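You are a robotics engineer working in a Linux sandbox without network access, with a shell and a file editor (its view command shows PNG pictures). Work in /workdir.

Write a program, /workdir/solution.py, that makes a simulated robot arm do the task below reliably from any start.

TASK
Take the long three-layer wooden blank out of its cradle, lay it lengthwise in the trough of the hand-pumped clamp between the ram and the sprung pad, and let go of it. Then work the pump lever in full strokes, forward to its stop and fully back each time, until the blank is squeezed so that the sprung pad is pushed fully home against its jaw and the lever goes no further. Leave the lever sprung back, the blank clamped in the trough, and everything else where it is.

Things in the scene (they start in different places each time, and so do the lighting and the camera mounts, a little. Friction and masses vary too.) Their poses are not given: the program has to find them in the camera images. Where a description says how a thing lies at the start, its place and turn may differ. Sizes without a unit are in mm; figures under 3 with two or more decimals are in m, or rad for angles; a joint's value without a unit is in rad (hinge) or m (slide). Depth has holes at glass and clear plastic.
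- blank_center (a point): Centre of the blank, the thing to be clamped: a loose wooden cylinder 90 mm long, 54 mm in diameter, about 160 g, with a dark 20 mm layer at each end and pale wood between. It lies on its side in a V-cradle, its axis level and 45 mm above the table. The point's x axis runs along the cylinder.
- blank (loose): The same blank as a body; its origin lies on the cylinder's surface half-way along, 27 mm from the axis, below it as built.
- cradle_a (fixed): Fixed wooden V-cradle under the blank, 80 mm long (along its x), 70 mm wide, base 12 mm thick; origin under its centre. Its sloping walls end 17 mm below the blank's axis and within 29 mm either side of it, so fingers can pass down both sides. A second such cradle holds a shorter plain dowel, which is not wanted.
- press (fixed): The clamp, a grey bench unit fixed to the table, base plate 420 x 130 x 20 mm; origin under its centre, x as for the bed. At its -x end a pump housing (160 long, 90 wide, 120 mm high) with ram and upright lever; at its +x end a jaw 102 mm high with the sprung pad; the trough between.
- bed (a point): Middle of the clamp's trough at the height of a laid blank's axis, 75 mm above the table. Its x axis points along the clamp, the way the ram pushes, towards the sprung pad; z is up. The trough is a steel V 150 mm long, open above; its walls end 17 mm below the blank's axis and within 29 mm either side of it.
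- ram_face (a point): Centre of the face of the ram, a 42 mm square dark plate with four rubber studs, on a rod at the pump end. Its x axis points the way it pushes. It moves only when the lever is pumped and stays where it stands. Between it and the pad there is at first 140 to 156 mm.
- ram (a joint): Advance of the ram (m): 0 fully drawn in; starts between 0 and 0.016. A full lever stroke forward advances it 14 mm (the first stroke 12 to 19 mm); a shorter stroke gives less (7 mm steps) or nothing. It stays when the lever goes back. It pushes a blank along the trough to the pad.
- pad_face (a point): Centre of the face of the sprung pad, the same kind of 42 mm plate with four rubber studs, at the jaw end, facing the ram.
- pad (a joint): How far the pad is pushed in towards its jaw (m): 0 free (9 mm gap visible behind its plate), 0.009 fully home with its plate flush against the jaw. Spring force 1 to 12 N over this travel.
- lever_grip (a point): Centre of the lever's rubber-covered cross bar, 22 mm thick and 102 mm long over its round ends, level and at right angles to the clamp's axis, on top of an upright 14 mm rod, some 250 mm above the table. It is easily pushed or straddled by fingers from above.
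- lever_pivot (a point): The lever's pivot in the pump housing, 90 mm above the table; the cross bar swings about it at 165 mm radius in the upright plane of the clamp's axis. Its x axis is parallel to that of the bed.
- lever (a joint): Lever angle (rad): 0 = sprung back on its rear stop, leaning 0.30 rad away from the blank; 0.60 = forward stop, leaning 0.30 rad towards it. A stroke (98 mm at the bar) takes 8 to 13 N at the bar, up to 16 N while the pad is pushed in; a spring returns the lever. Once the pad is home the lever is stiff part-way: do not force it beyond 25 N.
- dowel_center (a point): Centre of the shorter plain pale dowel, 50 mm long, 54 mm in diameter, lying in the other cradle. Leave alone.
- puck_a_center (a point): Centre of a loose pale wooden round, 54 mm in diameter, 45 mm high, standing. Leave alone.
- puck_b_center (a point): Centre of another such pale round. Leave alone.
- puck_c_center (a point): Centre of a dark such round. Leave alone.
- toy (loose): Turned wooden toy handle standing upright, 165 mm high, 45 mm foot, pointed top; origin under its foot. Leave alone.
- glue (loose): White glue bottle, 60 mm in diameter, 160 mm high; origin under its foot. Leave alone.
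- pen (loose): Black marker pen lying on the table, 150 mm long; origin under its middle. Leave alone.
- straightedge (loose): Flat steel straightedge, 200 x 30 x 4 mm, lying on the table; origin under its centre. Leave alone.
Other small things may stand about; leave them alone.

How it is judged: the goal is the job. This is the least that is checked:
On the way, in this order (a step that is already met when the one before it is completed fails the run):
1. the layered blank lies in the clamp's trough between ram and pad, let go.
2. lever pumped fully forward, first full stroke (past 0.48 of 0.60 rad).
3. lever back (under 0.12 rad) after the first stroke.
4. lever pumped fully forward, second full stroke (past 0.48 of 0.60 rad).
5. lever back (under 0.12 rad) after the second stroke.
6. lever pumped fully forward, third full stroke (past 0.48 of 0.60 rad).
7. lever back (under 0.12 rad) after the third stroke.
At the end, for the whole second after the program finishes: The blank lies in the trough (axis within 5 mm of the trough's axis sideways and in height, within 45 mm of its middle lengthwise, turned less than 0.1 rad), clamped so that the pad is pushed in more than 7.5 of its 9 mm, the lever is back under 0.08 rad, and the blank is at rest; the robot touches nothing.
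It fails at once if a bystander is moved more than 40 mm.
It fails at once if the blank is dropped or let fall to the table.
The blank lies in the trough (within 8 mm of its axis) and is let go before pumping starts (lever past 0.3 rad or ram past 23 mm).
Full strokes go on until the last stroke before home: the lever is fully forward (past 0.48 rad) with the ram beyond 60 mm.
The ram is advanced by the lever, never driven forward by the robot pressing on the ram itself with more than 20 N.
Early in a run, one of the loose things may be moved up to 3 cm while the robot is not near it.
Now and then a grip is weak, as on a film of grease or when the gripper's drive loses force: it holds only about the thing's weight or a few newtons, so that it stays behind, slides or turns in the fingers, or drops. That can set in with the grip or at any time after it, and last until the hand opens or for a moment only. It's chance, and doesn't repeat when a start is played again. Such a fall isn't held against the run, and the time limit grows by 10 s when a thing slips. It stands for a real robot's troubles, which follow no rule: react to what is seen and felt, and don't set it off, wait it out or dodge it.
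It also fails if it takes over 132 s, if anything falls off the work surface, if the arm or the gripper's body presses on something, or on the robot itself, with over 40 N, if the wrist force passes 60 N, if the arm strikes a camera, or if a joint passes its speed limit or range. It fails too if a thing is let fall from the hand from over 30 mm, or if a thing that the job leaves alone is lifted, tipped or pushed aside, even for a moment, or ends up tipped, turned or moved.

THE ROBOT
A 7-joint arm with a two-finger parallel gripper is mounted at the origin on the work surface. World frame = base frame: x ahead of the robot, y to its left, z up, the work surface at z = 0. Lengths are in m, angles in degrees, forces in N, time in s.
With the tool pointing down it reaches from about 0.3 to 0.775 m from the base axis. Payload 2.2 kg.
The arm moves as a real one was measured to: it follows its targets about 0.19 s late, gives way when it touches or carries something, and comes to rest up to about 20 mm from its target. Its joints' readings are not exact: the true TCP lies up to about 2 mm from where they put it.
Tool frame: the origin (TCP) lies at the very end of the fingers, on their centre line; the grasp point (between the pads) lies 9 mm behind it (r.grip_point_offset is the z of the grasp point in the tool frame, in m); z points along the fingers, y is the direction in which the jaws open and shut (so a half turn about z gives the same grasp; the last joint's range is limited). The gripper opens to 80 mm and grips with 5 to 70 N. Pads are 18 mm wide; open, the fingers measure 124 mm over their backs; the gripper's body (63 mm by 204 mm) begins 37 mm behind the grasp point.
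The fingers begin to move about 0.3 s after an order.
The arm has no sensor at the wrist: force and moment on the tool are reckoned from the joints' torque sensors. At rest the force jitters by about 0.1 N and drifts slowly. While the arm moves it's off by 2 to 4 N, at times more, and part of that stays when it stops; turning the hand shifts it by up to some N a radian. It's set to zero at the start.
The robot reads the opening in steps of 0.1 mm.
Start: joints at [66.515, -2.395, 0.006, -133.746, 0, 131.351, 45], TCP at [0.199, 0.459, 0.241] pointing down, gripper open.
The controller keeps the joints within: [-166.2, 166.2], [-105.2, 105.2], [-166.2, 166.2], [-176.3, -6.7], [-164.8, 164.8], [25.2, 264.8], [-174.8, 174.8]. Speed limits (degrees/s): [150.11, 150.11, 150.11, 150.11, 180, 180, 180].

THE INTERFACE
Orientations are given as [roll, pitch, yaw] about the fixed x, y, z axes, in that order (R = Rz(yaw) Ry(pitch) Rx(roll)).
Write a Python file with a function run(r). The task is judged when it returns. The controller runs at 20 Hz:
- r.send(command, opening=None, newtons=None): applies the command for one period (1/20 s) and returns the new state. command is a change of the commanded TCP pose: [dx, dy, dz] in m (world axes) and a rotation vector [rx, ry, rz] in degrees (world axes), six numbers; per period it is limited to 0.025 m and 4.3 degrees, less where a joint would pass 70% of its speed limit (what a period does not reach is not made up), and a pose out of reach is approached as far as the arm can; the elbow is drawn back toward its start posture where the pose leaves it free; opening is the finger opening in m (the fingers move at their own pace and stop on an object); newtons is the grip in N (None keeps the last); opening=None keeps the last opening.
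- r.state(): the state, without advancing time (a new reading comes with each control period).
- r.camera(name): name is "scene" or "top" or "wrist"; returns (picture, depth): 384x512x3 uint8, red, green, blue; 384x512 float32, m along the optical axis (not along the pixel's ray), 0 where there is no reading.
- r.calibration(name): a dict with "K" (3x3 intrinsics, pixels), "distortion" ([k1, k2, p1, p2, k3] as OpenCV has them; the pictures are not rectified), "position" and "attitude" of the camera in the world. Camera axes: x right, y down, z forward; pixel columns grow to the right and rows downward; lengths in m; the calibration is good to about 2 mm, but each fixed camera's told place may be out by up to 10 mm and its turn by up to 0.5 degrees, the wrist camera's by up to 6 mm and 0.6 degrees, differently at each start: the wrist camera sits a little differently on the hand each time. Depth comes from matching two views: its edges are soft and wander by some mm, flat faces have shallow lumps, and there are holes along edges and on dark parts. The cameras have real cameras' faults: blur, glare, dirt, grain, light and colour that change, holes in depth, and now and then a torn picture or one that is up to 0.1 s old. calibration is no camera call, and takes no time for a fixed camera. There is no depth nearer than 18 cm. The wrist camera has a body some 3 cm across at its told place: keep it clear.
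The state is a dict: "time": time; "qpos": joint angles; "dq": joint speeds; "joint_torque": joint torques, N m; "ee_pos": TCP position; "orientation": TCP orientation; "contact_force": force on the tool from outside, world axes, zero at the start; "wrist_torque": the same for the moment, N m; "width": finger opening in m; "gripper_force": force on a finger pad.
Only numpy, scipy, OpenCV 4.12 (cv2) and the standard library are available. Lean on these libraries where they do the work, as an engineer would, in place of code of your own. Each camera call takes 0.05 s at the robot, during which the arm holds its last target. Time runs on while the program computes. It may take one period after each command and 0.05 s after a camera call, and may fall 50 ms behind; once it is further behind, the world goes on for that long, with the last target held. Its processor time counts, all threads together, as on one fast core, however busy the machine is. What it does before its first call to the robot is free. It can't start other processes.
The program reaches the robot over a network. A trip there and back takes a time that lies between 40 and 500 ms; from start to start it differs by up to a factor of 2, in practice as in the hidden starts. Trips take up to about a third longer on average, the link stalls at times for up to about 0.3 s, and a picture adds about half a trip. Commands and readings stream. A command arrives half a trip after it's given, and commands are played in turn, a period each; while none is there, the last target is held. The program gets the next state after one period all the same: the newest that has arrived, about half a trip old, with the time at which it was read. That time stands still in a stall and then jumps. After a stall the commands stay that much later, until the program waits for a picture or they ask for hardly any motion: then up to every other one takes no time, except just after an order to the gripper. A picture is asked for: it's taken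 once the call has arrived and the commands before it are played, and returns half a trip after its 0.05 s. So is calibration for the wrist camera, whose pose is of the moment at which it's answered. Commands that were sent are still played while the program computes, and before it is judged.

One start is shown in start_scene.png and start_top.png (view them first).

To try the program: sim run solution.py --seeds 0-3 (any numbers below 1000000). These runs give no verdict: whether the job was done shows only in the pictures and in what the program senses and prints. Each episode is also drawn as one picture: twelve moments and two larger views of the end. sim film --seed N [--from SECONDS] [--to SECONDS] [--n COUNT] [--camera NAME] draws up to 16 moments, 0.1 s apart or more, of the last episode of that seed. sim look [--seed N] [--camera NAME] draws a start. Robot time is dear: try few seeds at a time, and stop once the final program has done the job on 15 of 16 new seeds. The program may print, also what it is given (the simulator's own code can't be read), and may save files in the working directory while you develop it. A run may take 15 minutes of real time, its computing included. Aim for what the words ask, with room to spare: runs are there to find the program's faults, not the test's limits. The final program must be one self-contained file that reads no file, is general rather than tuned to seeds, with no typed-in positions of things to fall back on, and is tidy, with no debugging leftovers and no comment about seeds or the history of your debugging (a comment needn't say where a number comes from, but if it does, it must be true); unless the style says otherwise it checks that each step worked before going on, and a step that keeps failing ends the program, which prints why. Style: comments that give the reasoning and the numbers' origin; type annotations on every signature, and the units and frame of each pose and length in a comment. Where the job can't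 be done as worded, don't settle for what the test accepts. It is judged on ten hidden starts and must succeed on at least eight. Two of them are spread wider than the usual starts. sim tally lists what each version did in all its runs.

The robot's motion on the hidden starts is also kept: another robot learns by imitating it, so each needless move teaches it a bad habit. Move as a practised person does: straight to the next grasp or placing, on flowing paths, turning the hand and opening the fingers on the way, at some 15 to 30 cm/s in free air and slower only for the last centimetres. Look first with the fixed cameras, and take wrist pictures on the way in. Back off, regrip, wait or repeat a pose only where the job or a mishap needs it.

```bash
cd /workdir; ls -la; sim --help; nproc; python3 -V
```

View /workdir/start_scene.png

View /workdir/start_top.png

```text
total 532
drwxr-xr-x  3 agent agent   4096 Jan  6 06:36 .
drwxr-xr-x 23 root  root    4096 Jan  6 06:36 ..
drwxr-xr-x  2 agent agent   4096 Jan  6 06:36 pics
-rw-r--r--  1 agent agent 284607 Jan  1  1970 start_scene.png
-rw-r--r--  1 agent agent 242630 Jan  1  1970 start_top.png
usage: sim [-h] {run,look,film,tally} ...

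positional arguments:
  {run,look,film,tally}

options:
  -h, --help            show this help message and exit
4
Python 3.13.15
```

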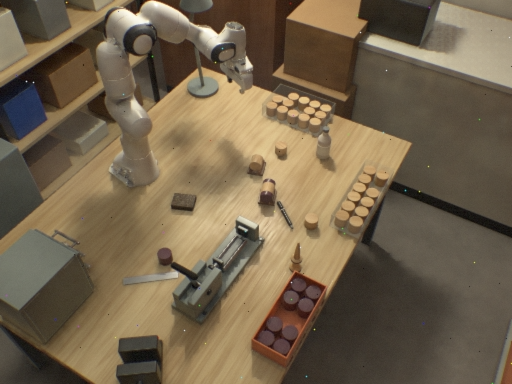

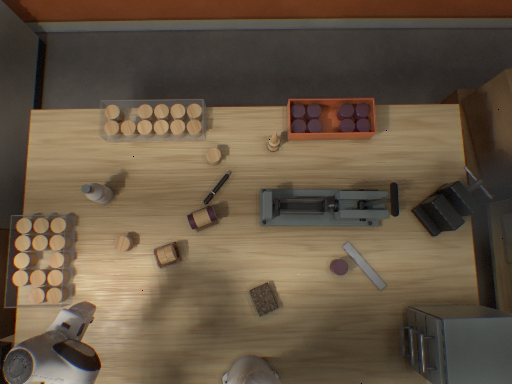

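```bash
cd /workdir; for c in run look film tally; do sim $c --help; done; ls pics; python3 -c "import cv2,scipy,numpy;print(cv2.__version__,scipy.__version__,numpy.__version__)"; python3 -c "import matplotlib"; sim look --seed 1; sim tally
```

```text
usage: sim run [-h] [--seeds SEEDS] [--film] program

positional arguments:
  program

options:
  -h, --help     show this help message and exit
  --seeds SEEDS
  --film
usage: sim look [-h] [--seed SEED] [--camera CAMERA]

options:
  -h, --help       show this help message and exit
  --seed SEED
  --camera CAMERA
usage: sim film [-h] [--seed SEED] [--from START] [--to STOP] [--n N]
                [--camera CAMERA]

options:
  -h, --help       show this help message and exit
  --seed SEED
  --from START
  --to STOP
  --n N
  --camera CAMERA
usage: sim tally [-h] [program]

positional arguments:
  program

options:
  -h, --help  show this help message and exit
4.12.0 1.16.1 2.3.5
picture: /workdir/pics/look_1.png
no runs yet
Traceback (most recent call last):
  File "<string>", line 1, in <module>
    import matplotlib
ModuleNotFoundError: No module named 'matplotlib'
```

```bash
cd /workdir; mkdir -p data; cat > cap.py <<'E'
import pickle, time, os
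def run(r):
    d={}
    s=r.state(); print(s); print(r.grip_point_offset, [a for a in dir(r) if not a.startswith('_')])
    for n in ['top','scene','wrist','top','scene']:
        p,z=r.camera(n); c=r.calibration(n)
        d.setdefault(n,[]).append((p,z,c)); print(n,r.state()['time'])
    for n in ['top','scene','wrist']: print(n,d[n][0][2])
    d['state']=r.state()
    pickle.dump(d,open('data/cap_%d.pkl'%time.time_ns(),'wb'))
E
time sim run cap.py --seeds 0-0; ls data pics
```

View /workdir/pics/look_1.png

```text
seed 0: ran (4.12 s)
  peaks (forces smoothed over 0.04 s; joint_speed as a share of its limit): {'wrist_N': 0.03, 'joint_speed': 0.0}
  printed:
    {'time': 0.0, 'qpos': array([ 6.65141533e+01, -2.20015744e+00,  6.69469632e-03, -1.33769694e+02,
           -9.14505349e-06,  1.31356273e+02,  4.50010600e+01]), 'dq': array([-0.08846721,  0.00127121, -0.08458851,  0.01750446,  0.0533064 ,
            0.13072213,  0.00853963]), 'joint_torque': array([-1.22169247e-02, -2.73644366e+01, -2.89293481e-02,  2.11715785e+01,
            4.70745866e-01,  2.40539880e+00,  1.90101393e-02]), 'ee_pos': array([0.19901781, 0.45816425, 0.23933574]), 'orientation': array([179.99973195,   0.21326386,  66.51972184]), 'contact_force': array([0., 0., 0.]), 'wrist_torque': array([-0.00160423, -0.00103768, -0.00241302]), 'gripper_force': 0.0, 'width': 0.080514}
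    -0.0088 ['Unreachable', 'calibration', 'camera', 'grip_point_offset', 'send', 'state']
    top 0.35
    scene 0.875
    wrist 1.6583
    top 2.1167
    scene 2.6667
    top {'K': array([[370.96533333,   0.        , 257.036     ],
           [  0.        , 371.09866667, 191.57466667],
           [  0.        ,   0.        ,   1.        ]]), 'distortion': array([ 8.700e-03, -5.664e-02, -3.500e-04,  8.000e-05,  3.764e-02]), 'position': array([ 0.41439312, -0.0352299 ,  1.30993815]), 'attitude': array([-1.69873282e+02, -7.69289262e-02, -9.05811964e+01])}
    scene {'K': array([[486.72      ,   0.        , 260.40666667],
           [  0.        , 486.72      , 207.5       ],
           [  0.        ,   0.        ,   1.        ]]), 'distortion': array([-0.0055,  0.    ,  0.    ,  0.    ,  0.    ]), 'position': array([ 1.15539872, -1.02342299,  1.57775235]), 'attitude': array([-1.41006044e+02,  1.03449477e-02,  2.88356432e+01])}
    wrist {'K': array([[266.98666667,   0.        , 255.5       ],
           [  0.        , 270.77333333, 191.5       ],
           [  0.        ,   0.        ,   1.        ]]), 'distortion': array([-0.0428, -0.001 ,  0.    ,  0.    ,  0.    ]), 'position': array([0.25389043, 0.52496748, 0.33140706]), 'attitude': array([ 1.57758575e+02,  7.75352882e-04, -2.34623210e+01])}
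1 run
data:
cap_1799217415012193927.pkl

pics:
look_1.png

real	0m7.340s
user	0m0.034s
sys	0m0.004s
```

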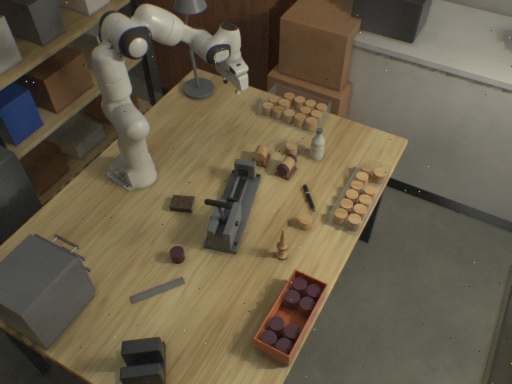

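```bash
cd /workdir; mv data/cap_*.pkl data/s0.pkl; cat > cap.py <<'E'
import pickle, time, os
def run(r):
    d={}
    for n in ['top','scene']:
        p,z=r.camera(n); c=r.calibration(n)
        d.setdefault(n,[]).append((p,z,c)); print(n,r.state()['time'],c['position'],c['attitude'])
    pickle.dump(d,open('data/cap.pkl','wb'))
E
for s in 1 2 3 4 5 6 7 8 9 10 11; do sim run cap.py --seeds $s-$s | grep -E 'top|scene'; mv data/cap.pkl data/s$s.pkl; done
cat > v.py <<'E'
import pickle,cv2,numpy as np
ims=[pickle.load(open(f'data/s{i}.pkl','rb'))['top'][0][0][70:,:,::-1] for i in range(12)]
cv2.imwrite('pics/a.png',np.vstack([np.hstack(ims[i*3:i*3+3]) for i in range(4)]))
E
python3 v.py
```

View /workdir/pics/a.png

```text
    top 0.2833 [ 0.39193999 -0.02314742  1.32782157] [-169.38842734    0.41257986  -91.12936644]
    scene 0.7083 [ 1.1599226  -1.04366837  1.53554694] [-139.81484901   -0.4483072    28.71284827]
    top 0.3667 [ 0.40687595 -0.00810503  1.33759997] [-169.56007017   -1.49388125  -89.21258829]
    scene 0.8833 [ 1.17342525 -1.01404315  1.55955574] [-141.19657424    0.79749916   28.41687642]
    top 0.4 [ 0.41944023 -0.02465427  1.33766647] [-171.34223293    0.2413225   -88.66375701]
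    scene 0.975 [ 1.17395062 -1.02858051  1.56112019] [-141.34848736    0.17764386   29.20407696]
    top 0.35 [ 0.39381634 -0.03683107  1.32946218] [-169.31076855    0.78776755  -89.47500174]
    scene 0.8667 [ 1.17109454 -1.00471004  1.56418495] [-140.42745568    0.58986969   29.70109931]
    top 0.2583 [ 0.40397022 -0.01260981  1.31831029] [-170.03953404   -0.92448612  -91.07385153]
    scene 0.675 [ 1.16363917 -1.03309931  1.56196188] [-140.90467596   -0.58204523   29.31540194]
    top 0.3333 [ 0.42936809 -0.03760911  1.32358045] [-170.68292095   -0.31859145  -89.1872635 ]
    scene 0.8 [ 1.1580027  -1.02585285  1.569725  ] [-140.7874166    -0.30364146   28.97882654]
    top 0.325 [ 0.38773065 -0.03468848  1.31287348] [-168.92265869    0.63575103  -88.20680734]
    scene 0.7917 [ 1.14857728 -1.03730163  1.53620044] [-140.53305339    1.20253832   26.6747319 ]
    top 0.35 [ 0.4258814  -0.01789745  1.32705049] [-170.75895945   -1.65781786  -88.77444197]
    scene 0.8833 [ 1.19100676 -1.02181291  1.53571523] [-140.495906      0.42248851   30.09319823]
    top 0.3 [ 0.40691521 -0.02291602  1.33448531] [-1.69282823e+02 -2.08558982e-02 -9.16257512e+01]
    scene 0.7 [ 1.16049681 -1.01422258  1.54857241] [-140.24939612   -0.39928845   28.56075136]
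    top 0.4583 [ 0.43112691 -0.0365562   1.33892053] [-172.09366472   -0.39792896  -88.67388193]
    scene 1.0833 [ 1.15850227 -1.01488988  1.56079937] [-141.29174008   -0.35592063   27.77920711]
    top 0.4167 [ 0.39879718 -0.03267664  1.34001391] [-169.95241679    0.82307538  -90.29117327]
    scene 1.1 [ 1.14940611 -1.00593302  1.55973721] [-141.38061456    0.16371802   29.91544339]
```

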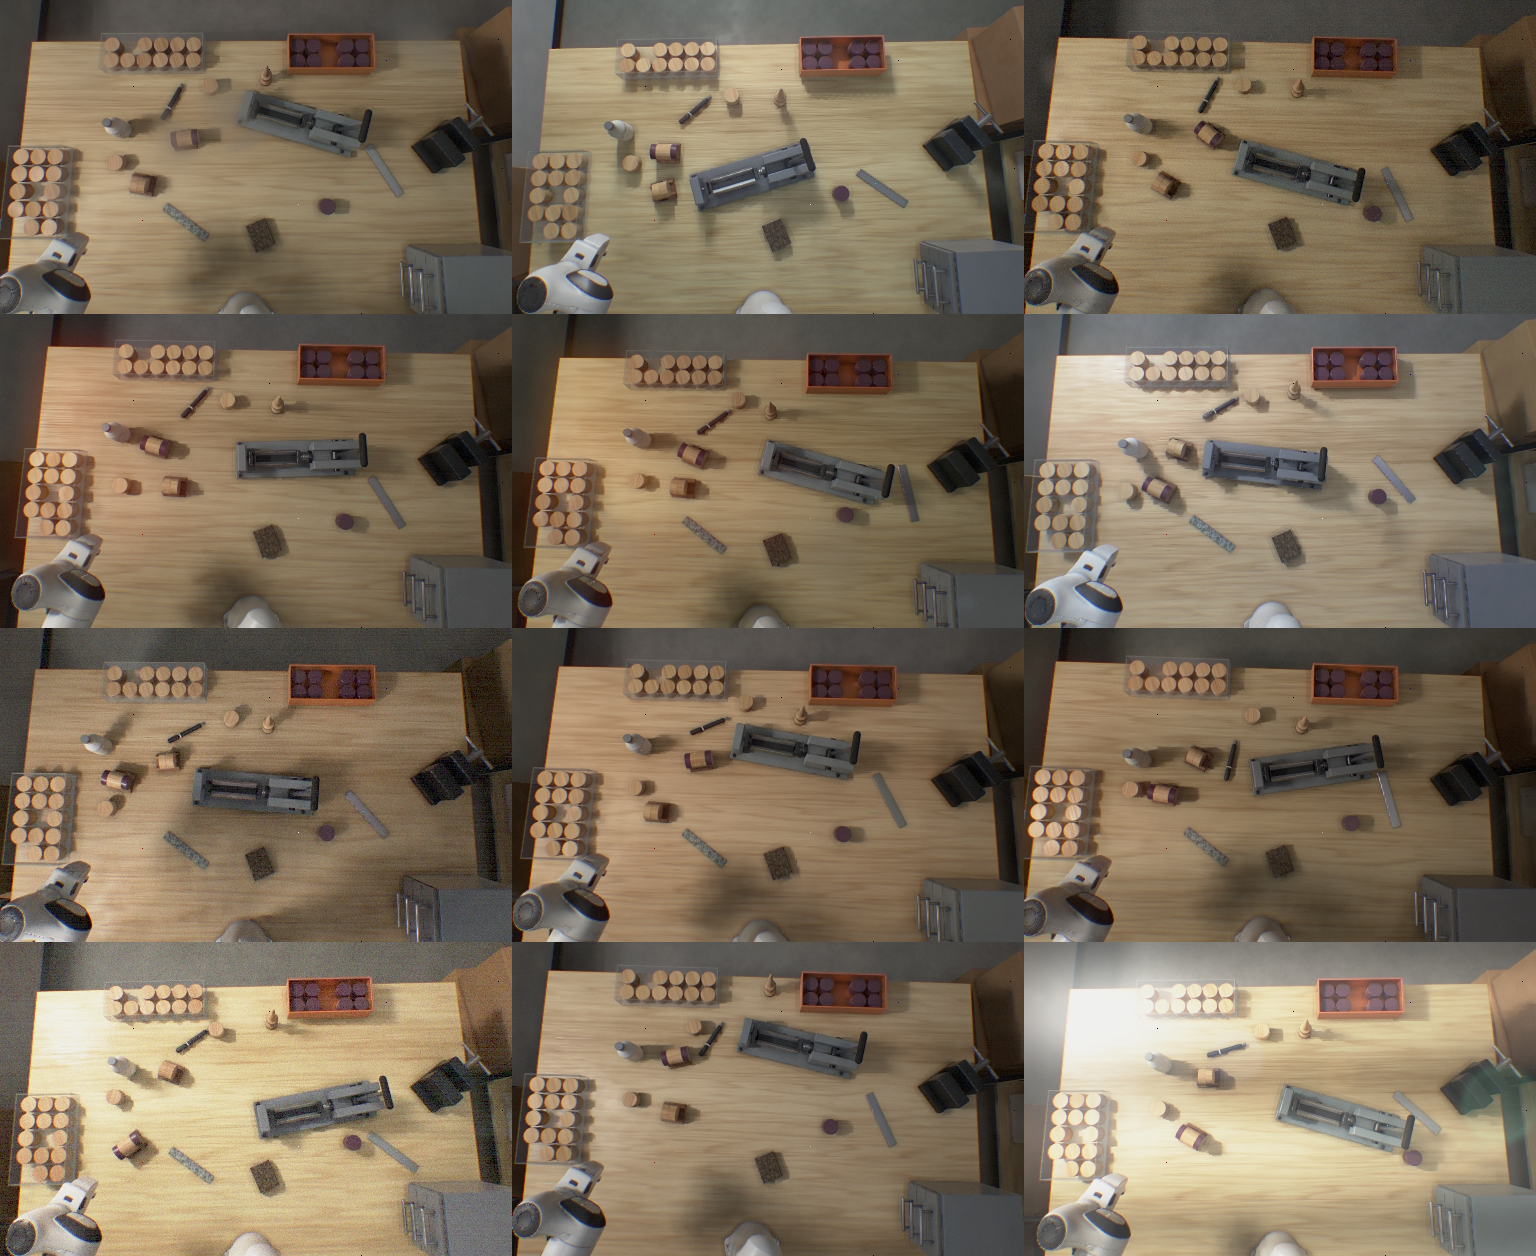

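```bash
cd /workdir; cat > util.py <<'E'
import pickle,cv2,numpy as np
from scipy.spatial.transform import Rotation as Ro
def cloud(z,c):
    h,w=z.shape
    uv=np.stack(np.meshgrid(np.arange(w),np.arange(h)),-1).reshape(-1,1,2).astype(np.float32)
    n=cv2.undistortPoints(uv,c['K'],c['distortion']).reshape(h,w,2)
    P=np.dstack([n*z[...,None],z])
    R=Ro.from_euler('xyz',c['attitude'],degrees=True).as_matrix()
    return P@R.T+c['position']
def hcol(H,lo=-0.02,hi=0.15,valid=None):
    im=cv2.applyColorMap(np.clip((H-lo)/(hi-lo)*255,0,255).astype(np.uint8),cv2.COLORMAP_TURBO)
    if valid is not None: im[~valid]=0
    return im
E
cat > v.py <<'E'
from util import *
rows=[]
for i in [0,1,11]:
    d=pickle.load(open(f'data/s{i}.pkl','rb'))
    p,z,c=d['top'][0]; P=cloud(z,c)
    a=np.hstack([p[130:290,80:430,::-1],hcol(P[...,2],valid=z>0)[130:290,80:430]])
    rows.append(cv2.resize(a,None,fx=2.6,fy=2.6,interpolation=cv2.INTER_NEAREST))
cv2.imwrite('pics/a.png',np.vstack(rows))
rows=[]
for i in [0,1,11]:
    d=pickle.load(open(f'data/s{i}.pkl','rb'))
    p,z,c=d['scene'][0]; P=cloud(z,c)
    a=np.hstack([p[130:330,140:380,::-1],hcol(P[...,2],valid=z>0)[130:330,140:380]])
    rows.append(cv2.resize(a,None,fx=2.4,fy=2.4,interpolation=cv2.INTER_NEAREST))
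cv2.imwrite('pics/b.png',np.vstack(rows))
E
python3 v.py
```

View /workdir/pics/a.png

View /workdir/pics/b.png

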